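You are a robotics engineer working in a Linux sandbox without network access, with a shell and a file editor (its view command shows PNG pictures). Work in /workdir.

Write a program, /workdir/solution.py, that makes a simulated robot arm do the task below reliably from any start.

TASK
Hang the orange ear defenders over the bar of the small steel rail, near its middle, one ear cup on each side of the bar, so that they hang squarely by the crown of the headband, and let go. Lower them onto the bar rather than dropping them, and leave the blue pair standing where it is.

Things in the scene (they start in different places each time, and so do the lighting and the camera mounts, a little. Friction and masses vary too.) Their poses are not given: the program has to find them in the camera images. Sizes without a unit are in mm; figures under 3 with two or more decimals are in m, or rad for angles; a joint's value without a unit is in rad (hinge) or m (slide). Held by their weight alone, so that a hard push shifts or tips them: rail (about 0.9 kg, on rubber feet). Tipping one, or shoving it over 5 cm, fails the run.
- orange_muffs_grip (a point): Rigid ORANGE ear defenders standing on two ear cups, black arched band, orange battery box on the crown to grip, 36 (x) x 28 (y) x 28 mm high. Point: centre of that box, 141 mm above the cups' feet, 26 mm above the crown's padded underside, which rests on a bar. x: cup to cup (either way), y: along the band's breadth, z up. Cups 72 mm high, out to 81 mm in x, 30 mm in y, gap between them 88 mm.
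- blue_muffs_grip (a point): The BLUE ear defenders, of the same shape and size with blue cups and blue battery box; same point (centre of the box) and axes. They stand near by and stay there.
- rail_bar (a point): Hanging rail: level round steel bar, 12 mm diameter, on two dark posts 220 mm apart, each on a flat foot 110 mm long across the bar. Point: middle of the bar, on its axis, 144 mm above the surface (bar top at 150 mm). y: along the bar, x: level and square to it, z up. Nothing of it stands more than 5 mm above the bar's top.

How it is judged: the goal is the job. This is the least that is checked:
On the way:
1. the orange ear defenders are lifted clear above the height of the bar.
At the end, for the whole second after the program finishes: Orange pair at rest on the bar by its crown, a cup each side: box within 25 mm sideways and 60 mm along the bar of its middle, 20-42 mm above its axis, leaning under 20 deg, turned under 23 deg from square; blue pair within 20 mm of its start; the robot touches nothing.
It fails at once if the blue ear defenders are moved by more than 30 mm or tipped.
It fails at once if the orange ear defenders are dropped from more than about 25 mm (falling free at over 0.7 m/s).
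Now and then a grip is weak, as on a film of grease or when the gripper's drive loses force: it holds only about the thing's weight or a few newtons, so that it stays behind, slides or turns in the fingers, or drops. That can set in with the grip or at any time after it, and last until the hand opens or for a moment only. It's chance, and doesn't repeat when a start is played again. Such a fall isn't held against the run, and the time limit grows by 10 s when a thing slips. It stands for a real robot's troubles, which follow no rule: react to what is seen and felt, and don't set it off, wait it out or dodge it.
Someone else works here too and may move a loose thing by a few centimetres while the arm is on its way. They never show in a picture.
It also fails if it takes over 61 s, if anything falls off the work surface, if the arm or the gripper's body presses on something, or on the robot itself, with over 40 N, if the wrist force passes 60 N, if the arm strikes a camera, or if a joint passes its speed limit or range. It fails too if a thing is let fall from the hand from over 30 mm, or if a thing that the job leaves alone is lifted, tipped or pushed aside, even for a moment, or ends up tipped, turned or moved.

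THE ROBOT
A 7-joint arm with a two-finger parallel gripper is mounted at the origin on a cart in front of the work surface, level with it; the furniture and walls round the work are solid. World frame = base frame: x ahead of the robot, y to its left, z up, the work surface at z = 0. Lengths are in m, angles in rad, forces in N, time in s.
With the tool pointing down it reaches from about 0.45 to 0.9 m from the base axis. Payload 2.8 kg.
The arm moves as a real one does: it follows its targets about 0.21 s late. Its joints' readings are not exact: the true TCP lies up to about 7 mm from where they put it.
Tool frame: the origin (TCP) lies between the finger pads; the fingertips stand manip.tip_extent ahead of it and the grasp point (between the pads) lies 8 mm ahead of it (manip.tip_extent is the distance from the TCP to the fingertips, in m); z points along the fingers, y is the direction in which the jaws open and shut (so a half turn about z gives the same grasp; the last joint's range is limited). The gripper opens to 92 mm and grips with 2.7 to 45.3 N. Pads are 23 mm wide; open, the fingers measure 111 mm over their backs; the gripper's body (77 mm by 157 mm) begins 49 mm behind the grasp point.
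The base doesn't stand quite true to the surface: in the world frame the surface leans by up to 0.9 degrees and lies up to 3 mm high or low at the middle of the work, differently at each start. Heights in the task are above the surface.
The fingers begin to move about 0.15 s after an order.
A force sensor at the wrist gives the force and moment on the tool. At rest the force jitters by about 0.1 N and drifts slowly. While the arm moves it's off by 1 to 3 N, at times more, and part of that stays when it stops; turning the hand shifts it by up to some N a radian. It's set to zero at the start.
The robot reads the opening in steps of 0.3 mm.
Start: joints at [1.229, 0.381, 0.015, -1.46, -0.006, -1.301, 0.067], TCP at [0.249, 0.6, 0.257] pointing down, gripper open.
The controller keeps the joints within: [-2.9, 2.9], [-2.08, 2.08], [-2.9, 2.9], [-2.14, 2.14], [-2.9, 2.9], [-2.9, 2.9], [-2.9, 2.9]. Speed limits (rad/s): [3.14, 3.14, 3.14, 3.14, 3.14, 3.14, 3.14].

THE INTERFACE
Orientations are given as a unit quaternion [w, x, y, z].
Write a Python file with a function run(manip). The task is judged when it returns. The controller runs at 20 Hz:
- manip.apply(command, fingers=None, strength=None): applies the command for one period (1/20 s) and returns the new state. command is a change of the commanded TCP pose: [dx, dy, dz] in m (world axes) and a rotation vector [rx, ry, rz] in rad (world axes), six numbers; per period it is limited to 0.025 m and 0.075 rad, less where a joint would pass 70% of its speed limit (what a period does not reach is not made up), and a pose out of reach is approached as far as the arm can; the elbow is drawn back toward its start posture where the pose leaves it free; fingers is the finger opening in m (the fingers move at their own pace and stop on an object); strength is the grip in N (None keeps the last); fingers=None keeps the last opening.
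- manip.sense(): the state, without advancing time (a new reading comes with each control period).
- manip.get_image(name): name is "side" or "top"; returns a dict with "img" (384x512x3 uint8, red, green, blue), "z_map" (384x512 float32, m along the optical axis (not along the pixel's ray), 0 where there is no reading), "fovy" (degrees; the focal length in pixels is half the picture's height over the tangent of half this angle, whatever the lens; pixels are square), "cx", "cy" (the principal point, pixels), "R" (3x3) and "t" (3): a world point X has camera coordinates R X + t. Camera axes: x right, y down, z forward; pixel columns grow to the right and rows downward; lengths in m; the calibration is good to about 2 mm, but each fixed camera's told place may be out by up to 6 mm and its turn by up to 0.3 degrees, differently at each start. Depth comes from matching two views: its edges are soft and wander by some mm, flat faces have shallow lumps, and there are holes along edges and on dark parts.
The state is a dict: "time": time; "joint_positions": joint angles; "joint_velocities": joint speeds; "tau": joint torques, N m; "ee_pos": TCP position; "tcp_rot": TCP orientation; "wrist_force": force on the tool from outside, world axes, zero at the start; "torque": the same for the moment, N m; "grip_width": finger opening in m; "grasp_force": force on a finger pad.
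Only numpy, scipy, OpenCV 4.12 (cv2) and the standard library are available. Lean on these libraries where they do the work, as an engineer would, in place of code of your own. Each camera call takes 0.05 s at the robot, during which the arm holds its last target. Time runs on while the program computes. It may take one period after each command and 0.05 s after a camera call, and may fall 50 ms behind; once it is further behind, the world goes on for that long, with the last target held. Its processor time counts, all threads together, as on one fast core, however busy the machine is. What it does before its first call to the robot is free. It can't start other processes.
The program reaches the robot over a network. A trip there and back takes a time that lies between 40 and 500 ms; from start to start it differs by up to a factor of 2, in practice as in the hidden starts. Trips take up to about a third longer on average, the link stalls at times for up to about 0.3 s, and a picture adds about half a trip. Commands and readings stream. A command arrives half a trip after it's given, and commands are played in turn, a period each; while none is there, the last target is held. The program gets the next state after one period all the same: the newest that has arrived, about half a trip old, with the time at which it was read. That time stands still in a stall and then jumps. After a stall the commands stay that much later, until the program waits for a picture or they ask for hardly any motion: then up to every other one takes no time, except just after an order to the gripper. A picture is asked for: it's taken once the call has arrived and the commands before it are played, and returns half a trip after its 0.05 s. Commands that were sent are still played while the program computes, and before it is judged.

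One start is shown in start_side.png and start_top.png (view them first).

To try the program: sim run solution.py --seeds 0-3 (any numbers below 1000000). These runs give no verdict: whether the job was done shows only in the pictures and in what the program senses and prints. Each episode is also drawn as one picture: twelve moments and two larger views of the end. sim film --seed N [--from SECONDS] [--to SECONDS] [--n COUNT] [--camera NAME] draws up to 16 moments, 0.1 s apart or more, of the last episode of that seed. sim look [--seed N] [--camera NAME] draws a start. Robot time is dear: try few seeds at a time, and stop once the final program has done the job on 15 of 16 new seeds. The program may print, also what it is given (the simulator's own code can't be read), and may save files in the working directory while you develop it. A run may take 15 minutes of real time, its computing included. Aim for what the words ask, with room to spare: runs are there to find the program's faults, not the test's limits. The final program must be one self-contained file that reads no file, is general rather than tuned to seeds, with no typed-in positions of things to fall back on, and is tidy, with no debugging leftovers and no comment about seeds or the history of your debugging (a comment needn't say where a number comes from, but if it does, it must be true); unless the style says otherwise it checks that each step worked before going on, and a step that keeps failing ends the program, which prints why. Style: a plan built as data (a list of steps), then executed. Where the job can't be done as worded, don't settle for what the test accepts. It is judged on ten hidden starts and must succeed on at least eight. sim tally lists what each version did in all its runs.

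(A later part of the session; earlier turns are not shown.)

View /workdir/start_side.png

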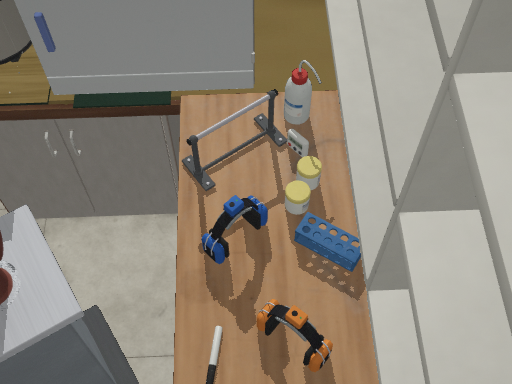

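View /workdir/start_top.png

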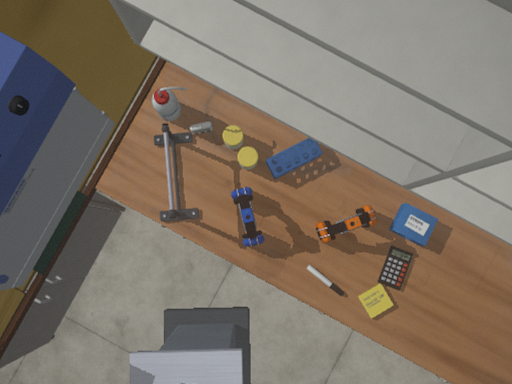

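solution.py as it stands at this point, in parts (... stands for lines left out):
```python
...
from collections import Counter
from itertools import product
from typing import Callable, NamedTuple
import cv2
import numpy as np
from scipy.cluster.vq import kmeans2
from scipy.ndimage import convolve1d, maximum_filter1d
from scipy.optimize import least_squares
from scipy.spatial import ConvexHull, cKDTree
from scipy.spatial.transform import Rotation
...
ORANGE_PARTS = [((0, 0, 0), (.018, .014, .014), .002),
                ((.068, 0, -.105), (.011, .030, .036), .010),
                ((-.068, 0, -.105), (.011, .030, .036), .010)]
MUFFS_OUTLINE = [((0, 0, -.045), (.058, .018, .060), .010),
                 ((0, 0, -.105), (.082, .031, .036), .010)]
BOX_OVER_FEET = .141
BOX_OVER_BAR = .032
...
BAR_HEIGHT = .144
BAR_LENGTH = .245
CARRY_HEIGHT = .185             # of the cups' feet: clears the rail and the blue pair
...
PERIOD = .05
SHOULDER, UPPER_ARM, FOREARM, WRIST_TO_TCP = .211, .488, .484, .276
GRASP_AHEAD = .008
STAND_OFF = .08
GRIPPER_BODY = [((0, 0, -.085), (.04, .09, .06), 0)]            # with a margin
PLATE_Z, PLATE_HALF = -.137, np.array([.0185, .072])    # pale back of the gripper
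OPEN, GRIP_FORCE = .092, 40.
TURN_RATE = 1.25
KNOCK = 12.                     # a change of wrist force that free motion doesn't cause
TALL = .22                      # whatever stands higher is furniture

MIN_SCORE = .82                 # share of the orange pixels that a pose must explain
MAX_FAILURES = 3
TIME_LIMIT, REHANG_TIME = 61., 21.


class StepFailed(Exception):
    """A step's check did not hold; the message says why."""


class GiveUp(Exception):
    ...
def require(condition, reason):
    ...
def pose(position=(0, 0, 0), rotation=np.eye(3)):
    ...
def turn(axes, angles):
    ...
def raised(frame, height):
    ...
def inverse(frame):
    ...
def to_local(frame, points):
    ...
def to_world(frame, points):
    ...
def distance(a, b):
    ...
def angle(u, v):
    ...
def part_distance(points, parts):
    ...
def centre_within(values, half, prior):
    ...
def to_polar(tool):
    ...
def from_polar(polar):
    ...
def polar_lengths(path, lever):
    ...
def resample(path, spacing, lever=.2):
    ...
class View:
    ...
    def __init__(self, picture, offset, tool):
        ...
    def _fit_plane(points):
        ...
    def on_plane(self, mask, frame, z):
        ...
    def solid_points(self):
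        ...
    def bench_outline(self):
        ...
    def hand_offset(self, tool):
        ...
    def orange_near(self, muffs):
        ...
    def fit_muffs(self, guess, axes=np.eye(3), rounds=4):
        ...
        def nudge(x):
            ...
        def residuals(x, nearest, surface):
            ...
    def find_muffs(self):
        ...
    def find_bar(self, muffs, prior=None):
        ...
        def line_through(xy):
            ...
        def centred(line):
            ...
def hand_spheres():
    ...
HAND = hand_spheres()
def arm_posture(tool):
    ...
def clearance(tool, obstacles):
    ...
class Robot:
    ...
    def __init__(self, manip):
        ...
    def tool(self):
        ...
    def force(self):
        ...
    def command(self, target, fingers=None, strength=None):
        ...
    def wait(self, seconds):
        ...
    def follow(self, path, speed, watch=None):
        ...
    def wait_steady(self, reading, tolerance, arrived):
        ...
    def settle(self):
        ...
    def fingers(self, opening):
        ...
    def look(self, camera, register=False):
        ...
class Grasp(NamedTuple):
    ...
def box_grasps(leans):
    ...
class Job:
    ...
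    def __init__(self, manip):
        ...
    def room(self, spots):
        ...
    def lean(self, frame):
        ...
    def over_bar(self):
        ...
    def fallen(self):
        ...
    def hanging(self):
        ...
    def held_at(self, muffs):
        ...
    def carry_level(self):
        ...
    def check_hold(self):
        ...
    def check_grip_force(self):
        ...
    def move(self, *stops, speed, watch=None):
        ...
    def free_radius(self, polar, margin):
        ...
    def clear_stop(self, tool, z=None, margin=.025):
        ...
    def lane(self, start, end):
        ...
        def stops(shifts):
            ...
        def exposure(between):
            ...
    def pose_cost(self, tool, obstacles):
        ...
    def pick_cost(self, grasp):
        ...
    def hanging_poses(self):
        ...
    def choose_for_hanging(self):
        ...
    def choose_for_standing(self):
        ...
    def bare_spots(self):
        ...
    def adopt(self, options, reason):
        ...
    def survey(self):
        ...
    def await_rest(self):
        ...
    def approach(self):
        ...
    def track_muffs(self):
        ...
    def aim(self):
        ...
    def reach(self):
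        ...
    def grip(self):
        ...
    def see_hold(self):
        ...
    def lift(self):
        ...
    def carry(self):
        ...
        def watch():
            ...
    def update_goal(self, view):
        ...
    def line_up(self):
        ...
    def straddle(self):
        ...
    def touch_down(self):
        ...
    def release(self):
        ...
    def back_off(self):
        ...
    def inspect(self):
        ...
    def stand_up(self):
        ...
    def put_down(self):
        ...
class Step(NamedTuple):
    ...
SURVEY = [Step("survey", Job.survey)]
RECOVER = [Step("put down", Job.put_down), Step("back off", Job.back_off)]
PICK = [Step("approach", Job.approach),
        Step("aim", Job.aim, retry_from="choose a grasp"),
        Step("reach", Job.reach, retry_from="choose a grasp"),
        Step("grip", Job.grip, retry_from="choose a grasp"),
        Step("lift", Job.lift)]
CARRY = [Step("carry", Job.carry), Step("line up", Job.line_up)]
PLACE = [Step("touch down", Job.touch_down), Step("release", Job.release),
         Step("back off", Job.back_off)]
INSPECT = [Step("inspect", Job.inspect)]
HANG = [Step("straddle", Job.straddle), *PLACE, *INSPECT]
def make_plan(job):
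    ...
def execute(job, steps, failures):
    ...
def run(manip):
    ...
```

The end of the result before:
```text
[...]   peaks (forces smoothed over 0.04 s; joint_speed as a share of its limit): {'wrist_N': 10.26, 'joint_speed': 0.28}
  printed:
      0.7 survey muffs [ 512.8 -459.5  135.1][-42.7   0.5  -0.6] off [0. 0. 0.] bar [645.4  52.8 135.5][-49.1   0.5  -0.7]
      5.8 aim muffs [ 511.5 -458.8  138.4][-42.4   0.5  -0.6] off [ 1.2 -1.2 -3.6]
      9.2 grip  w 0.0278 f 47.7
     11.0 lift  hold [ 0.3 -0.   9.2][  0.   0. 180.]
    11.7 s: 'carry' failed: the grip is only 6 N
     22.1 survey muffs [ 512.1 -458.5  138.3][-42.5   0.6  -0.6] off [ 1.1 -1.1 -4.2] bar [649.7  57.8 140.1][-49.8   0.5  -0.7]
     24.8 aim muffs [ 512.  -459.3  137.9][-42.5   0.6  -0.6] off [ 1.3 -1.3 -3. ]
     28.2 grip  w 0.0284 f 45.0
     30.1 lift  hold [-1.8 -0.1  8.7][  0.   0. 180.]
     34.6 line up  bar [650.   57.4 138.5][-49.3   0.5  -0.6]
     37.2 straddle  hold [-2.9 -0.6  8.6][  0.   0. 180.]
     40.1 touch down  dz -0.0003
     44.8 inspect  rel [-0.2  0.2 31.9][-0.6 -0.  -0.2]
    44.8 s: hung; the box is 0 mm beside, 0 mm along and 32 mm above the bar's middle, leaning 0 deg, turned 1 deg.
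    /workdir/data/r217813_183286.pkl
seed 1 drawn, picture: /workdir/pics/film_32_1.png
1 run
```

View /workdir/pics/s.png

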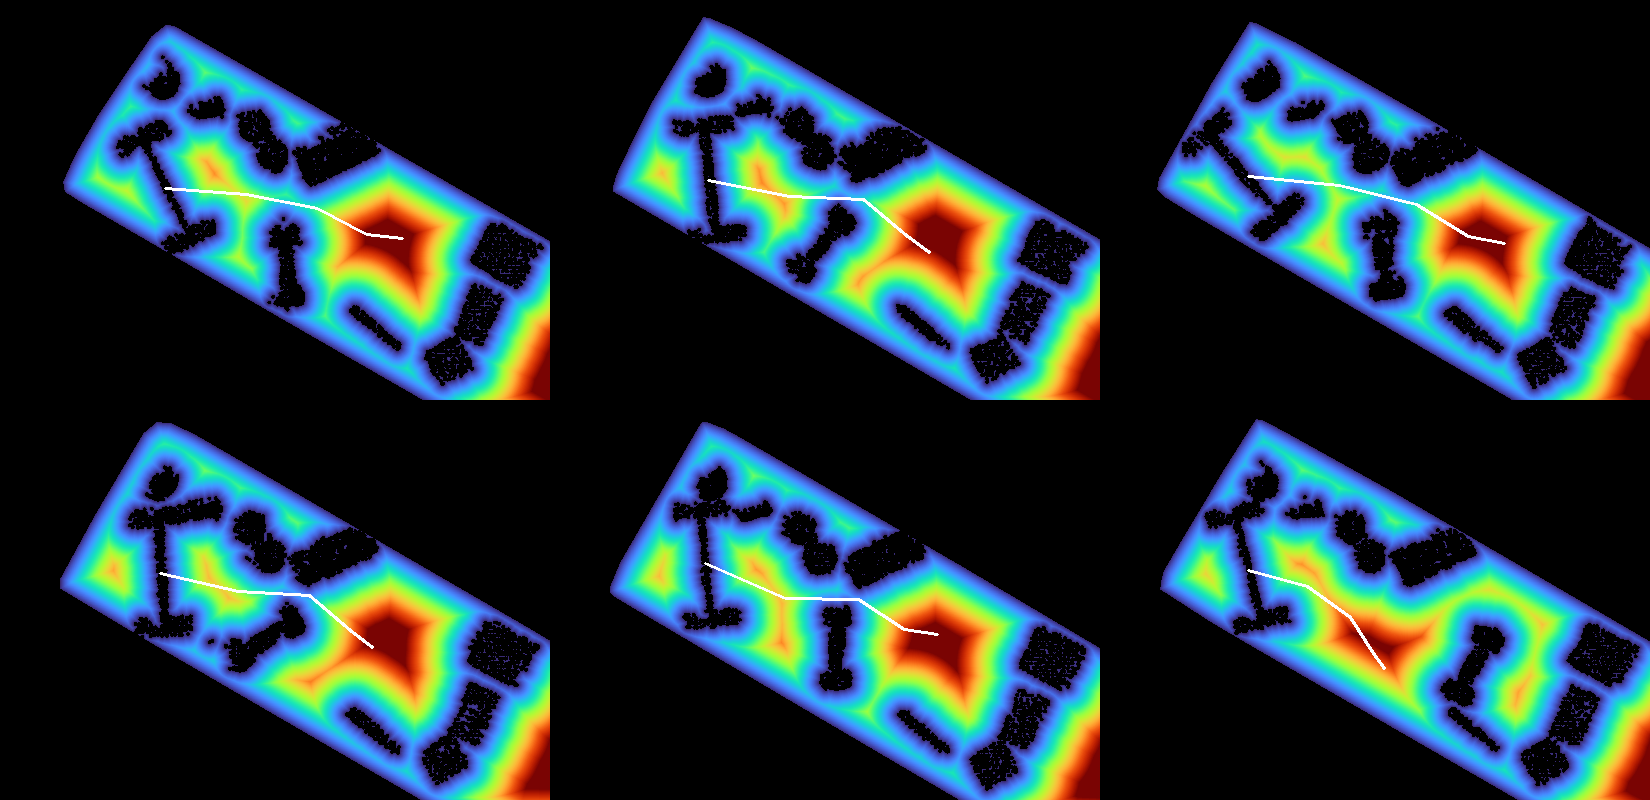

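```bash
cd /workdir; sed -i 's/TIME_LIMIT, REHANG_TIME = 61., 21./TIME_LIMIT, REHANG_TIME = 61., 23./' solution.py; sed -n 1,60p solution.py; echo ...; sed -n '/^class Robot/,$p' solution.py | head -330; awk 'length>100' solution.py
```

```bash
cd /workdir; sed -n '/^class Robot/,$p' solution.py | tail -n +331
```

```text
"""Hang the orange ear defenders over the bar of the rail.

The scene is surveyed, a plan (a list of Steps) is built for what was seen and
then executed. Every step checks its result; when one fails, the hand is made
safe and the scene is surveyed and planned for anew.

Poses are 4x4 matrices in the base frame; units are m, rad, N and s.
"""
from collections import Counter
from itertools import product
from typing import Callable, NamedTuple

import cv2
import numpy as np
from scipy.cluster.vq import kmeans2
from scipy.ndimage import convolve1d, maximum_filter1d
from scipy.optimize import least_squares
from scipy.spatial import ConvexHull, cKDTree
from scipy.spatial.transform import Rotation

# Ear defenders. Origin: centre of the box; x: cup to cup; z: up.
# Parts are rounded boxes: (centre, half sizes, corner radius).
ORANGE_PARTS = [((0, 0, 0), (.018, .014, .014), .002),
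                ((.068, 0, -.105), (.011, .030, .036), .010),
                ((-.068, 0, -.105), (.011, .030, .036), .010)]
MUFFS_OUTLINE = [((0, 0, -.045), (.058, .018, .060), .010),
                 ((0, 0, -.105), (.082, .031, .036), .010)]
BOX_OVER_FEET = .141
BOX_OVER_BAR = .032

# Rail. Origin: middle of the bar; y: along it; z: up.
BAR_HEIGHT = .144
BAR_LENGTH = .245
CARRY_HEIGHT = .185             # of the cups' feet: clears the rail and the blue pair

# Robot.
PERIOD = .05
SHOULDER, UPPER_ARM, FOREARM, WRIST_TO_TCP = .211, .488, .484, .276
GRASP_AHEAD = .008
STAND_OFF = .08
GRIPPER_BODY = [((0, 0, -.085), (.04, .09, .06), 0)]            # with a margin
PLATE_Z, PLATE_HALF = -.137, np.array([.0185, .072])    # pale back of the gripper
OPEN, GRIP_FORCE = .092, 40.
TURN_RATE = 1.25
KNOCK = 12.                     # a change of wrist force that free motion doesn't cause
TALL = .22                      # whatever stands higher is furniture

MIN_SCORE = .82                 # share of the orange pixels that a pose must explain
MAX_FAILURES = 3
TIME_LIMIT, REHANG_TIME = 61., 23.


class StepFailed(Exception):
    """A step's check did not hold; the message says why."""


class GiveUp(Exception):
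    """The job can't be finished; the message says why."""


...
class Robot:
    """Smooth, watched motion and pictures over the delayed link."""

    def __init__(self, manip):
        self.manip = manip
        self.state = manip.sense()
        self.target = self.tool
        self.opening = OPEN     # as last ordered
        self.camera_offset = {"top": np.zeros(3), "side": np.zeros(3)}

    @property
    def tool(self):
        w, x, y, z = self.state["tcp_rot"]
        return pose(self.state["ee_pos"], Rotation.from_quat([x, y, z, w]).as_matrix())

    @property
    def force(self):
        return np.asarray(self.state["wrist_force"])

    def command(self, target, fingers=None, strength=None):
        spin = Rotation.from_matrix(target[:3, :3] @ self.target[:3, :3].T).as_rotvec()
        change = np.r_[target[:3, 3] - self.target[:3, 3], spin]
        self.state = self.manip.apply(change, fingers, strength)
        self.target = target

    def wait(self, seconds):
        for _ in range(round(seconds / PERIOD)):
            self.command(self.target)

    def follow(self, path, speed, watch=None):
        """Run along a polar path, calling watch() each period; back out of a knock."""
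        ramp = np.hanning(9 if speed < .15 else 13)[1:-1]
        track = resample(np.array(path), speed * PERIOD, lever=speed / TURN_RATE)
        track = np.pad(track, ((len(ramp) // 2,) * 2, (0, 0)), mode="edge")
        track = convolve1d(track, ramp / ramp.sum(), axis=0, mode="nearest")
        resting = self.force
        for index, polar in enumerate(track):
            self.command(from_polar(polar))
            if min(np.linalg.norm(self.force - resting), np.linalg.norm(self.force)) > KNOCK:
                for polar in track[max(index - 14, 0):index][::-1]:
                    self.command(from_polar(polar))
                self.settle()
                raise StepFailed("the hand ran into something")
            if watch:
                watch()

    def wait_steady(self, reading, tolerance, arrived):
        """Wait until a reading has stopped changing.

        Over the link an order may take a second to show, so a steady reading
        counts sooner than that only if arrived() holds.
        """
        start = earlier = self.state
        for _ in range(60):
            self.wait(PERIOD)
            if self.state["time"] - earlier["time"] > .12:
                steady = np.linalg.norm(self.state[reading] - earlier[reading]) < tolerance
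                if steady and (arrived() or self.state["time"] - start["time"] > 1):
                    return
                earlier = self.state

    def settle(self):
        """Wait for the arm to stand still, and take where it stands as the target."""
        self.wait(.3)
        self.wait_steady("ee_pos", .0008, lambda: distance(self.tool, self.target) < .005)
        miss, self.target = distance(self.tool, self.target), self.tool
        require(miss < .025, "the arm did not get to its target")

    def fingers(self, opening):
        """Order an opening, unless it is ordered already, and wait for the fingers to stop."""
        if opening != self.opening:
            self.opening, before = opening, self.state["grip_width"]
            self.command(self.target, opening, GRIP_FORCE)
            self.wait_steady("grip_width", .001, lambda: abs(self.state["grip_width"] - before) > .02)

    def look(self, camera, register=False):
        """Take a picture; with register, first align the camera on the hand seen in it."""
        picture = self.manip.get_image(camera)
        self.state = self.manip.sense()
        view = View(picture, self.camera_offset[camera], self.tool)
        offset = view.hand_offset(self.tool) if register else None
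        if offset is None:
            return view
        self.camera_offset[camera] = self.camera_offset[camera] + offset
        return View(picture, self.camera_offset[camera], self.tool)


# --------------------------------------------------------------------- job

class Grasp(NamedTuple):
    tool: np.ndarray            # the tool's pose in the frame of the ear defenders
    width: float
    lean: float                 # from straight down onto the box


def box_grasps(leans):
    """Grasps of the box over either pair of its sides, leaning about the jaws' axis."""
    for (heading, width), flip, lean in product(((0, .028), (np.pi / 2, .036)), (0, np.pi), leans):
        shallow = .004 * min(abs(lean) / .5, 1)     # keeps the pads' corners off the band
        yield Grasp(turn("ZXY", [heading + flip, np.pi, lean])
                    @ pose((0, 0, -GRASP_AHEAD - shallow)), width, abs(lean))


class Job:
    """What is known of the scene, and the actions that the steps of a plan call."""

    def __init__(self, manip):
        self.robot = Robot(manip)
        self.bench = self.muffs = self.bar = None   # poses
        self.edges = None                           # of the bench top
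        self.furniture = self.clutter = None        # k-d trees of points
        self.footprints = None                      # the clutter seen from above
        self.inner_radius = None                    # the hand swings freely within it
        self.grasp = None                           # while holding: as last seen
        self.goal = None                            # where the pair is to be put down
        self.refuge = None                          # where it can go if something is amiss
        self.holding = False
        self.done = False

    # What the scene is like

    def room(self, spots):
        """Distance from spots on the bench to the nearest thing or edge."""
        to_edge = -(spots @ self.edges[:, :2].T + self.edges[:, 2]).max(axis=1)
        return np.minimum(to_edge, self.footprints.query(spots)[0])

    def lean(self, frame):
        return angle(frame[:3, 2], self.bench[:3, 2])

    def over_bar(self):
        x, y, z = to_local(self.bar, self.muffs[:3, 3])
        return abs(x) < .045 and abs(y) < .11 and z > .015

    def fallen(self):
        return self.lean(self.muffs) > (.7 if self.over_bar() else .35)

    def hanging(self):
        """Whether the pair hangs squarely at the middle of the bar, and how it hangs in words."""
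        x, y, z = to_local(self.bar, self.muffs[:3, 3])
        lean, skew = self.lean(self.muffs), np.arcsin(abs(self.muffs[:3, 0] @ self.bar[:3, 1]))
        square = (abs(x) < .012 and abs(y) < .035 and abs(z - BOX_OVER_BAR) < .008
                  and lean < .17 and skew < .17)
        return square, (f"the box is {1e3 * abs(x):.0f} mm beside, {1e3 * abs(y):.0f} mm along and "
                        f"{1e3 * z:.0f} mm above the bar's middle, leaning "
                        f"{np.degrees(lean):.0f} deg, turned {np.degrees(skew):.0f} deg")

    def held_at(self, muffs):
        return muffs @ self.grasp.tool

    def carry_level(self):
        """Height of the TCP at which both hand and load pass over the things on the bench."""
        return self.bar[2, 3] - BAR_HEIGHT + CARRY_HEIGHT + BOX_OVER_FEET + GRASP_AHEAD

    def check_hold(self):
        self.holding = self.robot.state["grip_width"] > self.grasp.width - .008
        require(self.holding, "the ear defenders slipped out of the fingers")

    def check_grip_force(self):
        force = self.robot.state["grasp_force"]
        require(force > GRIP_FORCE / 3, f"the grip is only {force:.0f} N")

    # Moving

    def move(self, *stops, speed, watch=None):
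        """Go through polar stops, drawn in toward the base wherever furniture is near."""
        path = resample(np.array([to_polar(self.robot.target), *stops]), .02)
        first, last = (clearance(from_polar(polar), self.furniture) for polar in path[[0, -1]])
        require(last > 0, "the furniture is in the way")
        margin = min(.02, first, last)
        pull = np.zeros(len(path))
        for index, polar in enumerate(path):
            pull[index] = polar[0] - self.free_radius(polar, margin - .002)
        path[1:-1, 0] -= maximum_filter1d(pull, 2)[1:-1]
        self.robot.follow(path, speed, watch or (self.check_hold if self.holding else None))
        self.robot.settle()

    def free_radius(self, polar, margin):
        radius = polar[0]
        while radius > self.inner_radius:
            lack = margin - clearance(from_polar(np.r_[radius, polar[1:]]), self.furniture)
            if lack <= 0:
                break
            radius -= lack + .002
        return radius

    def clear_stop(self, tool, z=None, margin=.025):
        """The polar stop nearest a pose (put at height z) that keeps off the furniture."""
        polar = to_polar(tool)
        if z is not None:
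            polar[2] = z
        polar[0] = self.free_radius(polar, margin)
        return polar

    def lane(self, start, end):
        """Stops between two others that turn the load first and keep it over bare bench."""
        def stops(shifts):
            between = start + np.outer((.12, .35, .65), end - start)
            between[:, 0] -= shifts
            to_go = end[1] - between[:, 1]
            tilt = complex(*end[4:]) * np.exp(1j * to_go)
            between[:, 3:] = np.c_[np.clip(end[3] + to_go, -2.6, 2.6), tilt.real, tilt.imag]
            return between

        def exposure(between):
            path = resample(np.array([start, *between, end]), .01, lever=0)
            track = path[:, :1] * np.c_[np.cos(path[:, 1]), np.sin(path[:, 1])]
            return np.sum(np.maximum(.09 - self.room(track), 0) + .03)

        return min(map(stops, product((0, .03), *[(-.02, 0, .02, .04, .06, .08)] * 2)), key=exposure)

    # Choosing

    def pose_cost(self, tool, obstacles):
        """How awkward a tool pose is; infinite when it can't be taken."""
        spheres, joints = arm_posture(tool)
        if joints is None or abs(to_polar(tool)[3]) > 2.6:
            return np.inf
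        gap = min(clearance(tool, tree) for tree in obstacles)
        over_bench = np.min(to_local(self.bench, spheres[:, :3])[:, 2] - spheres[:, 3])
        if gap < .004 or over_bench < .001:
            return np.inf
        return 60 * max(.018 - gap, 0) + .03 * abs(joints[2]) ** 2

    def pick_cost(self, grasp):
        """How awkward it is to reach in for a grasp; a slanting hand needs room to rise too."""
        tool = self.muffs @ grasp.tool
        way = [tool, tool @ pose((0, 0, -.04))]
        if self.fallen():
            hover = tool @ pose((0, 0, -STAND_OFF))
            way += [hover, raised(hover, .07), raised(tool, .05), raised(tool, .1)]
        worst = 0
        for stop in way:
            worst = max(worst, self.pose_cost(stop, (self.furniture, self.clutter)))
            if np.isinf(worst):
                break
        return worst

    def hanging_poses(self):
        return [self.bar @ pose((0, 0, BOX_OVER_BAR)) @ turn("z", flip) for flip in (0, np.pi)]

    def choose_for_hanging(self):
        """The least awkward grasp of the upright pair, and the way round to hang it."""
        options = []
        for grasp in box_grasps((0, -.25, .25, -.5, .5)):
            pick = self.pick_cost(grasp) + 1.5 * grasp.lean + 60 * (grasp.width - .028)
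            for goal in self.hanging_poses() if np.isfinite(pick) else ():
                wind = to_polar(goal @ grasp.tool)[3] - to_polar(self.muffs @ grasp.tool)[3]
                if not self.over_bar() or abs(wind) < np.pi / 2:
                    place = self.pose_cost(goal @ grasp.tool, [self.furniture])
                    options.append((pick + place + .1 * abs(wind), grasp, goal))
        self.adopt(options, "no grasp of the box is clear of the surroundings")

    def choose_for_standing(self):
        """A grasp of the fallen pair, and a bare spot near by to stand it on."""
        picks = [(self.pick_cost(grasp) + abs(grasp.lean - .8), grasp)
                 for grasp in box_grasps([s * a for s in (-1, 1) for a in (.55, .8, 1.05, 1.3, 1.55)])
                 if abs((self.muffs @ grasp.tool)[2, 1]) < .5 and (self.muffs @ grasp.tool)[2, 2] < -.3]
        picks = sorted((p for p in picks if np.isfinite(p[0])), key=lambda p: p[0])[:4]
        options = []
        for (pick, grasp), spot, heading in product(picks, self.bare_spots(),
                                                    np.linspace(0, 2 * np.pi, 12, endpoint=False)):
            goal = self.bench @ pose((*spot, BOX_OVER_FEET)) @ turn("z", heading)
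            swing = to_polar(goal @ grasp.tool) - to_polar(self.muffs @ grasp.tool)
            options.append((pick + .2 * np.linalg.norm(swing[3:]) + 3 * distance(goal, self.muffs),
                            grasp, goal))
        checked = []
        for cost, grasp, goal in sorted(options, key=lambda option: option[0]):
            if checked and cost > min(option[0] for option in checked):
                break
            cost += self.pose_cost(goal @ grasp.tool, (self.furniture, self.clutter))
            if np.isfinite(cost):
                checked.append((cost, grasp, goal))
        self.adopt(checked, "the fallen ear defenders can't be reached to stand them up")

    def bare_spots(self):
        """A few spots on the bench, nearest the pair first, with room to stand it any way round."""
        grid = np.mgrid[-.3:.3:.02, -.3:.3:.02].reshape(2, -1).T + self.muffs[:2, 3]
        fit = self.room(grid) > .1
        spots = []
        for spot in sorted(grid[fit], key=lambda spot: np.linalg.norm(spot - self.muffs[:2, 3])):
            if len(spots) < 4 and all(np.linalg.norm(spot - other) > .05 for other in spots):
                spots.append(spot)
        return spots

    def adopt(self, options, reason):
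        options = [option for option in options if np.isfinite(option[0])]
        require(options, reason)
        _, self.grasp, self.goal = min(options, key=lambda option: option[0])

    # Actions

    def survey(self):
        views = [self.robot.look(camera) for camera in ("top", "side")]
        fits = (view.find_muffs() for view in sorted(views, key=lambda view: -view.orange_area))
        found = next((seen for seen, score in fits if score > MIN_SCORE), None)
        require(found is not None, "the orange ear defenders are not to be seen")
        self.muffs, self.bench = found, views[1].bench
        if self.lean(self.muffs) < .08:
            level = Rotation.align_vectors(self.bench[:3, 2], self.muffs[:3, 2])[0]
            self.muffs = pose(self.muffs[:3, 3], level.as_matrix() @ self.muffs[:3, :3])
        bars = [view.find_bar(self.muffs, self.bar) for view in views]
        self.bar = next((bar for bar in (bars[1], bars[0], self.bar) if bar is not None), None)
        require(self.bar is not None, "the rail is not to be seen")

        points = np.concatenate([view.solid_points() for view in views])
        points = points[np.unique(np.round(points / .008) @ [1, 1e3, 1e6], return_index=True)[1]]
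        hand = cKDTree(arm_posture(self.robot.tool)[0][:, :3])
        points = points[(np.hypot(*points[:, :2].T) > .3)
                        & (hand.query(points, distance_upper_bound=.05)[0] > .045)
                        & (part_distance(to_local(self.muffs, points), MUFFS_OUTLINE) > .018)]
        self.clutter = cKDTree(points[points[:, 2] < TALL])
        self.footprints = cKDTree(self.clutter.data[:, :2])
        if self.furniture is None:
            self.furniture = cKDTree(points[points[:, 2] >= TALL])
            self.inner_radius = np.percentile(np.hypot(*self.furniture.data[:, :2].T), .1) - .15
            self.edges = views[0].bench_outline()
        if self.over_bar():
            self.await_rest()

    def await_rest(self):
        """Wait for any swing to die down, then update the pose."""
        centres = []
        while len(centres) < 3 or np.ptp(centres[-3:], axis=0).max() > .6:     # pixels
            require(len(centres) < 20, "the ear defenders keep swinging")
            view = self.robot.look("side")
            pixels = np.argwhere(view.orange_near(self.muffs))
            require(len(pixels), "the ear defenders are not seen on the bar")
            centres.append(pixels.mean(axis=0))
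        self.muffs, score = view.fit_muffs(self.muffs)
        require(score > MIN_SCORE, "the ear defenders are not seen on the bar")
            dx, dy, x, y = cv2.fitLine(xy.astype(np.float32), cv2.DIST_HUBER, .005, 1e-4, 1e-3)[:, 0]
    joints = Rotation.from_matrix((inverse(forearm) @ tool @ turn("z", np.pi))[:3, :3]).as_euler("ZYZ")
            self.wait_steady("grip_width", .001, lambda: abs(self.state["grip_width"] - before) > .02)
        return min(map(stops, product((0, .03), *[(-.02, 0, .02, .04, .06, .08)] * 2)), key=exposure)
                 for grasp in box_grasps([s * a for s in (-1, 1) for a in (.55, .8, 1.05, 1.3, 1.55)])
                 if abs((self.muffs @ grasp.tool)[2, 1]) < .5 and (self.muffs @ grasp.tool)[2, 2] < -.3]
        self.move(self.clear_stop(tool @ pose((0, 0, -.04)), margin=.015), to_polar(tool), speed=.12)
```

```text

    def approach(self):
        """Bring the open hand to a stand-off from the grasp."""
        self.robot.fingers(OPEN)
        here = to_polar(self.robot.target)
        hover = self.clear_stop(self.held_at(self.muffs) @ pose((0, 0, -STAND_OFF)))
        level = max(hover[2], self.carry_level() - .06)
        above = self.clear_stop(from_polar(hover), level)
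        stops = [above, hover]
        if distance(self.robot.target, from_polar(hover)) < .15:
            stops = [self.clear_stop(self.robot.target, max(here[2], hover[2])), hover]
        if abs(hover[1] - here[1]) > 1:
            inside = np.r_[self.inner_radius, here[1], level, here[3:]]
            past = inside + .6 * (above - inside) * [0, 1, 1, 1, 1, 1]
            stops = [inside, past] + stops
        self.move(*stops, speed=.4)

    def track_muffs(self):
        """Update the pose of the free pair from a fresh picture; returns how far it had moved."""
        axes = np.eye(3) if self.over_bar() else self.muffs[2:3, :3]
        for camera in ("side", "top"):
            view = self.robot.look(camera, register=True)
            seen, score = view.fit_muffs(self.muffs, axes, rounds=7)
            if score > MIN_SCORE:
                moved, self.muffs = distance(seen, self.muffs), seen
                return moved
        raise StepFailed("the ear defenders are not where they were")

    def aim(self):
        """Sight hand and box in one picture."""
        require(self.track_muffs() < .025, "the ear defenders have been moved")
        require(np.isfinite(self.pick_cost(self.grasp)), "the grasp is no longer clear")

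    def reach(self):
        """Bring the fingers round the box, and see that it is still there."""
        tool = self.held_at(self.muffs)
        self.move(self.clear_stop(tool @ pose((0, 0, -.04)), margin=.015), to_polar(tool), speed=.12)
        self.track_muffs()
        require(distance(self.held_at(self.muffs), self.robot.tool) < .01,
                "the box is not between the fingers")

    def grip(self):
        self.robot.fingers(0.)
        width = self.robot.state["grip_width"]
        require(abs(width - self.grasp.width) < .005, f"the fingers closed to {1e3 * width:.0f} mm")
        self.check_grip_force()
        self.holding, self.refuge = True, self.muffs

    def see_hold(self):
        """Measure how the pair sits in the fingers; returns the picture."""
        view = self.robot.look("side")
        self.check_hold()
        expected = self.robot.tool @ inverse(self.grasp.tool)
        seen, score = view.fit_muffs(expected, self.grasp.tool[:3, 1][None], rounds=6)
        if angle(seen[:3, 2], expected[:3, 2]) < .08:   # a smaller turn is noise in the depth
            seen, score = view.fit_muffs(pose(seen[:3, 3], expected[:3, :3]), np.empty((0, 3)))
        require(score > MIN_SCORE, "the ear defenders are not seen in the hand")
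        self.muffs = seen
        self.grasp = self.grasp._replace(tool=inverse(seen) @ self.robot.tool)
        return view

    def lift(self):
        """Raise the pair a little and see that it has come along."""
        before = self.grasp.tool
        self.move(self.clear_stop(raised(self.robot.target, .025), margin=.012), speed=.08)
        self.see_hold()
        require(distance(before, self.grasp.tool) < .01, "the box slid in the fingers")
        self.check_grip_force()

    def carry(self):
        start = self.clear_stop(self.robot.target, self.carry_level())
        end = to_polar(self.held_at(self.goal))
        end[2] = start[2]

        def watch():
            self.check_hold()
            if abs(to_polar(self.robot.target)[1] - start[1]) < .1:
                self.check_grip_force()         # further on, the bar is the nearer support

        self.move(start, *self.lane(start, end), end, speed=.25, watch=watch)

    def update_goal(self, view):
        """Find the bar anew and keep the goal on it; returns how far the goal moved sideways."""
        bar = view.find_bar(self.muffs, self.bar)
        require(bar is not None, "the bar is not to be seen")
        self.bar, self.bench, before = bar, view.bench, self.goal
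        self.goal = max(self.hanging_poses(), key=lambda goal: goal[:3, 0] @ before[:3, 0])
        return distance(before, self.goal)

    def line_up(self):
        """With the cups still above the bar, centre the pair over it."""
        for _ in range(3):
            moved = self.update_goal(self.see_hold())
            if moved < .015:
                return
            self.move(self.clear_stop(self.held_at(self.goal), self.robot.target[2, 3]), speed=.15)
        raise StepFailed("the bar keeps moving")

    def straddle(self):
        """Lower the cups on either side of the bar and trim the crown to just over it."""
        stop = to_polar(raised(self.held_at(self.goal), .016))
        self.move(np.r_[stop[:2], self.robot.target[2, 3] - .005, stop[3:]], stop, speed=.14)
        view = self.see_hold()
        bar = view.find_bar(self.muffs, self.bar)
        if bar is not None and abs(to_local(bar, self.goal[:3, 3])[0]) > .008:
            self.update_goal(view)

    def touch_down(self):
        """Creep down until the wrist feels the weight being taken."""
        robot, seat = self.robot, self.held_at(self.goal)
        self.move(to_polar(raised(seat, .006)), speed=.04)
        resting, start, felt = robot.force[2], robot.target, 0
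        for drop in np.arange(0, .018, .0004):
            robot.command(raised(start, -drop))
            self.check_hold()
            felt = felt + 1 if robot.force[2] - resting > 2.5 else 0
            if felt == 2:
                robot.command(raised(start, robot.tool[2, 3] - start[2, 3]))
                robot.wait(.25)
                return
        self.see_hold()
        require(abs(self.muffs[2, 3] - self.goal[2, 3]) < .006, "the ear defenders met no support")

    def release(self):
        self.holding = False
        self.robot.fingers(OPEN)
        require(self.robot.state["grip_width"] > .08, "the fingers did not open")
        self.muffs = self.goal

    def back_off(self):
        """Withdraw the open hand up and toward the base, out of the cameras' way."""
        here = to_polar(self.robot.target)
        level = self.carry_level() - .05
        if here[0] < self.inner_radius + .02 and here[2] > level - .02:
            aside = .35 if here[1] > to_polar(self.muffs)[1] else -.35
            self.move(here + [0, aside, 0, 0, 0, 0], speed=.3)
            return
        away = self.clear_stop(self.robot.target @ pose((0, 0, -.06 if here[2] < level else 0)))
        above = self.clear_stop(from_polar(away), max(away[2], level))
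        self.move(away, above, np.r_[self.inner_radius, above[1:4], 0, 0], speed=.3)

    def inspect(self):
        self.await_rest()
        require(*self.hanging())
        self.done = True

    def stand_up(self):
        """Turn the fallen pair upright in the air and bring it down over its spot."""
        level = self.carry_level()
        self.move(self.clear_stop(self.robot.target, level - .06),
                  self.clear_stop(self.held_at(self.goal), level), speed=.2)
        self.refuge = self.goal
        self.see_hold()
        seat = self.held_at(self.goal)
        self.move(self.clear_stop(seat, level - .02), to_polar(raised(seat, .015)), speed=.2)
        self.see_hold()

    def put_down(self):
        """Set the pair down if it is still in the hand, on the bar or at its refuge; open."""
        robot = self.robot
        if self.holding and robot.state["grip_width"] > self.grasp.width - .008:
            robot.settle()
            self.muffs = robot.tool @ inverse(self.grasp.tool)
            if not self.over_bar() or distance(self.muffs, self.refuge) < .04:
                self.goal = self.refuge
            seat = self.held_at(self.goal)
            if distance(robot.tool, seat) > .004:
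                above = self.clear_stop(seat, max(robot.tool[2, 3], seat[2, 3] + .012))
                self.move(above, to_polar(raised(seat, .012)), speed=.18)
                self.touch_down()
        self.holding = False
        robot.fingers(OPEN)
        robot.settle()


# -------------------------------------------------------------------- plan

class Step(NamedTuple):
    name: str
    action: Callable[[Job], None]
    retry_from: str = ""        # the step to go back to on a first failure, if any


SURVEY = [Step("survey", Job.survey)]
RECOVER = [Step("put down", Job.put_down), Step("back off", Job.back_off)]
PICK = [Step("approach", Job.approach),
        Step("aim", Job.aim, retry_from="choose a grasp"),
        Step("reach", Job.reach, retry_from="choose a grasp"),
        Step("grip", Job.grip, retry_from="choose a grasp"),
        Step("lift", Job.lift)]
CARRY = [Step("carry", Job.carry), Step("line up", Job.line_up)]
PLACE = [Step("touch down", Job.touch_down), Step("release", Job.release),
         Step("back off", Job.back_off)]
INSPECT = [Step("inspect", Job.inspect)]
HANG = [Step("straddle", Job.straddle), *PLACE, *INSPECT]


def make_plan(job):
    """The steps that lead on from the scene as last surveyed."""
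    if job.fallen():
        return [Step("choose a grasp", Job.choose_for_standing), *PICK,
                Step("stand up", Job.stand_up), *PLACE, *SURVEY]
    choose = Step("choose a grasp", Job.choose_for_hanging)
    if not job.over_bar():
        return [choose, *PICK, *CARRY, *HANG]
    square, how = job.hanging()
    if square:
        return INSPECT
    if job.robot.state["time"] > TIME_LIMIT - REHANG_TIME:
        raise GiveUp(f"no time is left to hang them straighter; {how}")
    return [choose, *PICK, *HANG]


def execute(job, steps, failures):
    """Run steps in turn, counting failures by step; returns whether the last one was reached."""
    index = 0
    while index < len(steps):
        step = steps[index]
        try:
            step.action(job)
            index += 1
        except StepFailed as reason:
            failures[step.name] += 1
            print(f"{job.robot.state['time']:.1f} s: '{step.name}' failed: {reason}")
            if failures[step.name] >= MAX_FAILURES:
                raise GiveUp(f"'{step.name}' keeps failing: {reason}") from reason
            if failures[step.name] > 1 or not step.retry_from:
                return False
            index = [other.name for other in steps].index(step.retry_from)
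    return True


def run(manip):
    job, failures, plan = Job(manip), Counter(), SURVEY
    try:
        while not job.done:
            if not execute(job, plan, failures):
                plan = RECOVER + SURVEY if job.grasp else SURVEY
            elif not job.done:
                plan = make_plan(job)
        print(f"{job.robot.state['time']:.1f} s: hung; {job.hanging()[1]}.")
    except GiveUp as reason:
        print(f"Giving up: {reason}.")
        if job.holding:
            execute(job, RECOVER, Counter())
```

```bash
cd /workdir; python3 - <<'E'
s=open('solution.py').read()
def rep(a,b):
    global s
    assert s.count(a)==1,a
    s=s.replace(a,b)
def between(a,b,new):
    global s
    i=s.index(a); j=s.index(b,i); s=s[:i]+new+s[j:]
between('''        level = max(hover[2], self.carry_level() - .06)''','''    def track_muffs''','''        if distance(self.robot.target, from_polar(hover)) < .15:
            stops = [self.clear_stop(self.robot.target, max(here[2], hover[2]))]
        else:                                   # swing round inside the furniture
            level = max(hover[2], self.carry_level() - .06)
            above = self.clear_stop(from_polar(hover), level)
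            inside = np.r_[self.inner_radius, here[1], level, here[3:]]
            past = inside + .6 * (above - inside) * [0, 1, 1, 1, 1, 1]
            stops = [np.r_[here[:2], level, here[3:]], inside, past, above]
        self.move(*stops, hover, speed=.4)

''')
rep('''        before = self.grasp.tool
''','''        before = self.robot.tool[2, 3] - self.muffs[2, 3]
''')
rep('''        require(distance(before, self.grasp.tool) < .01, "the box slid in the fingers")
''','''        slid = self.robot.tool[2, 3] - self.muffs[2, 3] - before
        require(slid < .007, f"the box slid {1e3 * slid:.0f} mm in the fingers")
''')
rep("returns how far the goal moved sideways.","returns how far the goal moved.")
rep('''            dx, dy, x, y = cv2.fitLine(xy.astype(np.float32), cv2.DIST_HUBER, .005, 1e-4, 1e-3)[:, 0]
''','''            line = cv2.fitLine(xy.astype(np.float32), cv2.DIST_HUBER, .005, 1e-4, 1e-3)
            dx, dy, x, y = line[:, 0]
''')
rep('''    joints = Rotation.from_matrix((inverse(forearm) @ tool @ turn("z", np.pi))[:3, :3]).as_euler("ZYZ")
''','''    flange = inverse(forearm) @ tool @ turn("z", np.pi)
    joints = Rotation.from_matrix(flange[:3, :3]).as_euler("ZYZ")
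''')
rep('''            self.wait_steady("grip_width", .001, lambda: abs(''','''            self.wait_steady("grip_width", .001,
                             lambda: abs(''')
rep('''        return min(map(stops, product((0, .03), *[(-.02, 0, .02, .04, .06, .08)] * 2)), key=exposure)
''','''        inward = np.arange(-.02, .09, .02)
        return min(map(stops, product((0, .03), inward, inward)), key=exposure)
''')
between('''        picks = [(self.pick_cost(grasp) + abs''','''        picks = sorted(''','''        leans = np.outer((-1, 1), (.55, .8, 1.05, 1.3, 1.55)).ravel()
        picks = []
        for grasp in box_grasps(leans):
            _, jaws_up, fingers_up = (self.muffs @ grasp.tool)[2, :3]
            if abs(jaws_up) < .5 and fingers_up < -.3:
                picks.append((self.pick_cost(grasp) + abs(grasp.lean - .8), grasp))
''')
rep('''        self.move(self.clear_stop(tool @ pose((0, 0, -.04)), margin=.015), to_polar(tool), speed=.12)
''','''        short = self.clear_stop(tool @ pose((0, 0, -.04)), margin=.015)
        self.move(short, to_polar(tool), speed=.12)
''')
between("GRASP_AHEAD = .008","TALL = ",'''GRASP_AHEAD = .008              # of the TCP
STAND_OFF = .08                 # from the grasp, while aiming
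GRIPPER_BODY = [((0, 0, -.085), (.04, .09, .06), 0)]    # with a margin
PLATE_Z, PLATE_HALF = -.137, np.array([.0185, .072])    # pale back of the gripper
OPEN, GRIP_FORCE = .092, 40.
TURN_RATE = 1.25                # rad/s
KNOCK = 12.                     # a change of wrist force that free motion doesn't cause
''')
rep('''then executed. Every step checks its result; when one fails, the hand is made
safe and the scene is surveyed and planned for anew.
''','''then executed. Every step checks its result. When one fails, the plan goes back
a few steps, or the hand is made safe and the scene is surveyed and planned for
anew; a step that keeps failing ends the program.
''')
open('solution.py','w').write(s)
E
awk 'length>100' solution.py; OMP_NUM_THREADS=1 python3 dev/off.py | grep -A2 '^[05]'; sim run solution.py --seeds 100-107
```

```text
0 [ 0.522 -0.455  0.135] [-72.8  -0.3   0.8] [0.624 0.019 0.14 ] [-64.1  -0.5   0.8] inner 0.429 9664 8452 cpu 0.37 0.16 0.07 T 4.15
    (0.028, 0) [ 0.693 -0.717  0.143 -0.553  0.009 -0.013] [ 0.624  0.03   0.18  -1.149 -0.002 -0.015] clear 0.05527377823631635 [0.01  1.115 0.545] hover [ 0.681 -0.718  0.223 -0.552  0.009 -0.013]
    [0.06  0.06  0.06  0.06  0.06  0.06  0.06  0.06  0.06  0.06  0.06  0.032 0.026 0.026]
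--
5 [ 0.464 -0.22   0.141] [93.2 -0.8 -0. ] [0.66  0.053 0.149] [-75.4   0.8   0.2] inner 0.427 10094 7847 cpu 0.31 0.15 0.06 T 3.9
    (0.028, 0) [ 0.513 -0.443  0.149 -1.072  0.013  0.006] [ 0.662  0.08   0.189 -1.395  0.014 -0.001] clear 0.06 [0.015 1.011 1.057] hover [ 0.514 -0.445  0.229 -1.07   0.013  0.006]
    [0.06 0.06 0.06 0.06 0.06 0.06 0.06 0.06 0.06 0.06 0.06 0.06 0.06]
seed 100: ran (24.95 s, 0.53 s of it while the program computed)
  peaks (forces smoothed over 0.04 s; joint_speed as a share of its limit): {'wrist_N': 7.98, 'joint_speed': 0.38}
  printed:
    23.5 s: hung; the box is 0 mm beside, 2 mm along and 31 mm above the bar's middle, leaning 1 deg, turned 0 deg.
seed 101: ran (26.79 s, 0.43 s of it while the program computed)
  peaks (forces smoothed over 0.04 s; joint_speed as a share of its limit): {'wrist_N': 9.1, 'joint_speed': 0.26}
  printed:
    25.4 s: hung; the box is 1 mm beside, 2 mm along and 31 mm above the bar's middle, leaning 0 deg, turned 1 deg.
seed 102: ran (28.9 s, 0.5 s of it while the program computed)
  peaks (forces smoothed over 0.04 s; joint_speed as a share of its limit): {'wrist_N': 10.94, 'joint_speed': 0.38}; upsets: ['orange_muffs was moved 26 mm at 4.5 s']
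  printed:
    6.1 s: 'aim' failed: the ear defenders have been moved
    27.5 s: hung; the box is 2 mm beside, 3 mm along and 31 mm above the bar's middle, leaning 1 deg, turned 1 deg.
seed 103: ran (28.95 s, 0.55 s of it while the program computed)
  peaks (forces smoothed over 0.04 s; joint_speed as a share of its limit): {'wrist_N': 8.76, 'joint_speed': 0.37}; upsets: ['orange_muffs was moved 18 mm at 4.0 s']
  printed:
    5.2 s: 'aim' failed: the ear defenders have been moved
    27.5 s: hung; the box is 0 mm beside, 0 mm along and 31 mm above the bar's middle, leaning 1 deg, turned 0 deg.
seed 104: ran (25.42 s, 0.52 s of it while the program computed)
  peaks (forces smoothed over 0.04 s; joint_speed as a share of its limit): {'wrist_N': 7.98, 'joint_speed': 0.37}
  printed:
    24.0 s: hung; the box is 1 mm beside, 2 mm along and 32 mm above the bar's middle, leaning 1 deg, turned 1 deg.
seed 105: ran (29.95 s, 0.57 s of it while the program computed)
  peaks (forces smoothed over 0.04 s; joint_speed as a share of its limit): {'wrist_N': 12.72, 'joint_speed': 0.37}; upsets: ['orange_muffs was moved 29 mm at 5.1 s']
  printed:
    5.8 s: 'aim' failed: the ear defenders have been moved
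    28.5 s: hung; the box is 2 mm beside, 3 mm along and 30 mm above the bar's middle, leaning 3 deg, turned 1 deg.
seed 106: ran (25.09 s, 0.44 s of it while the program computed)
  peaks (forces smoothed over 0.04 s; joint_speed as a share of its limit): {'wrist_N': 8.76, 'joint_speed': 0.26}
  printed:
    23.7 s: hung; the box is 1 mm beside, 1 mm along and 30 mm above the bar's middle, leaning 1 deg, turned 1 deg.
seed 107: ran (50.43 s, 0.37 s of it while the program computed)
  peaks (forces smoothed over 0.04 s; joint_speed as a share of its limit): {'wrist_N': 10.39, 'joint_speed': 0.37}
  printed:
    9.9 s: 'grip' failed: the grip is only 11 N
    17.5 s: 'lift' failed: the box slid 12 mm in the fingers
    49.0 s: hung; the box is 0 mm beside, 3 mm along and 30 mm above the bar's middle, leaning 1 deg, turned 3 deg.
seed 100 drawn, picture: /workdir/pics/film_40_100.png
seed 101 drawn, picture: /workdir/pics/film_40_101.png
seed 102 drawn, picture: /workdir/pics/film_40_102.png
seed 103 drawn, picture: /workdir/pics/film_40_103.png
seed 104 drawn, picture: /workdir/pics/film_40_104.png
seed 105 drawn, picture: /workdir/pics/film_40_105.png
seed 106 drawn, picture: /workdir/pics/film_40_106.png
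seed 107 drawn, picture: /workdir/pics/film_40_107.png
8 run
```

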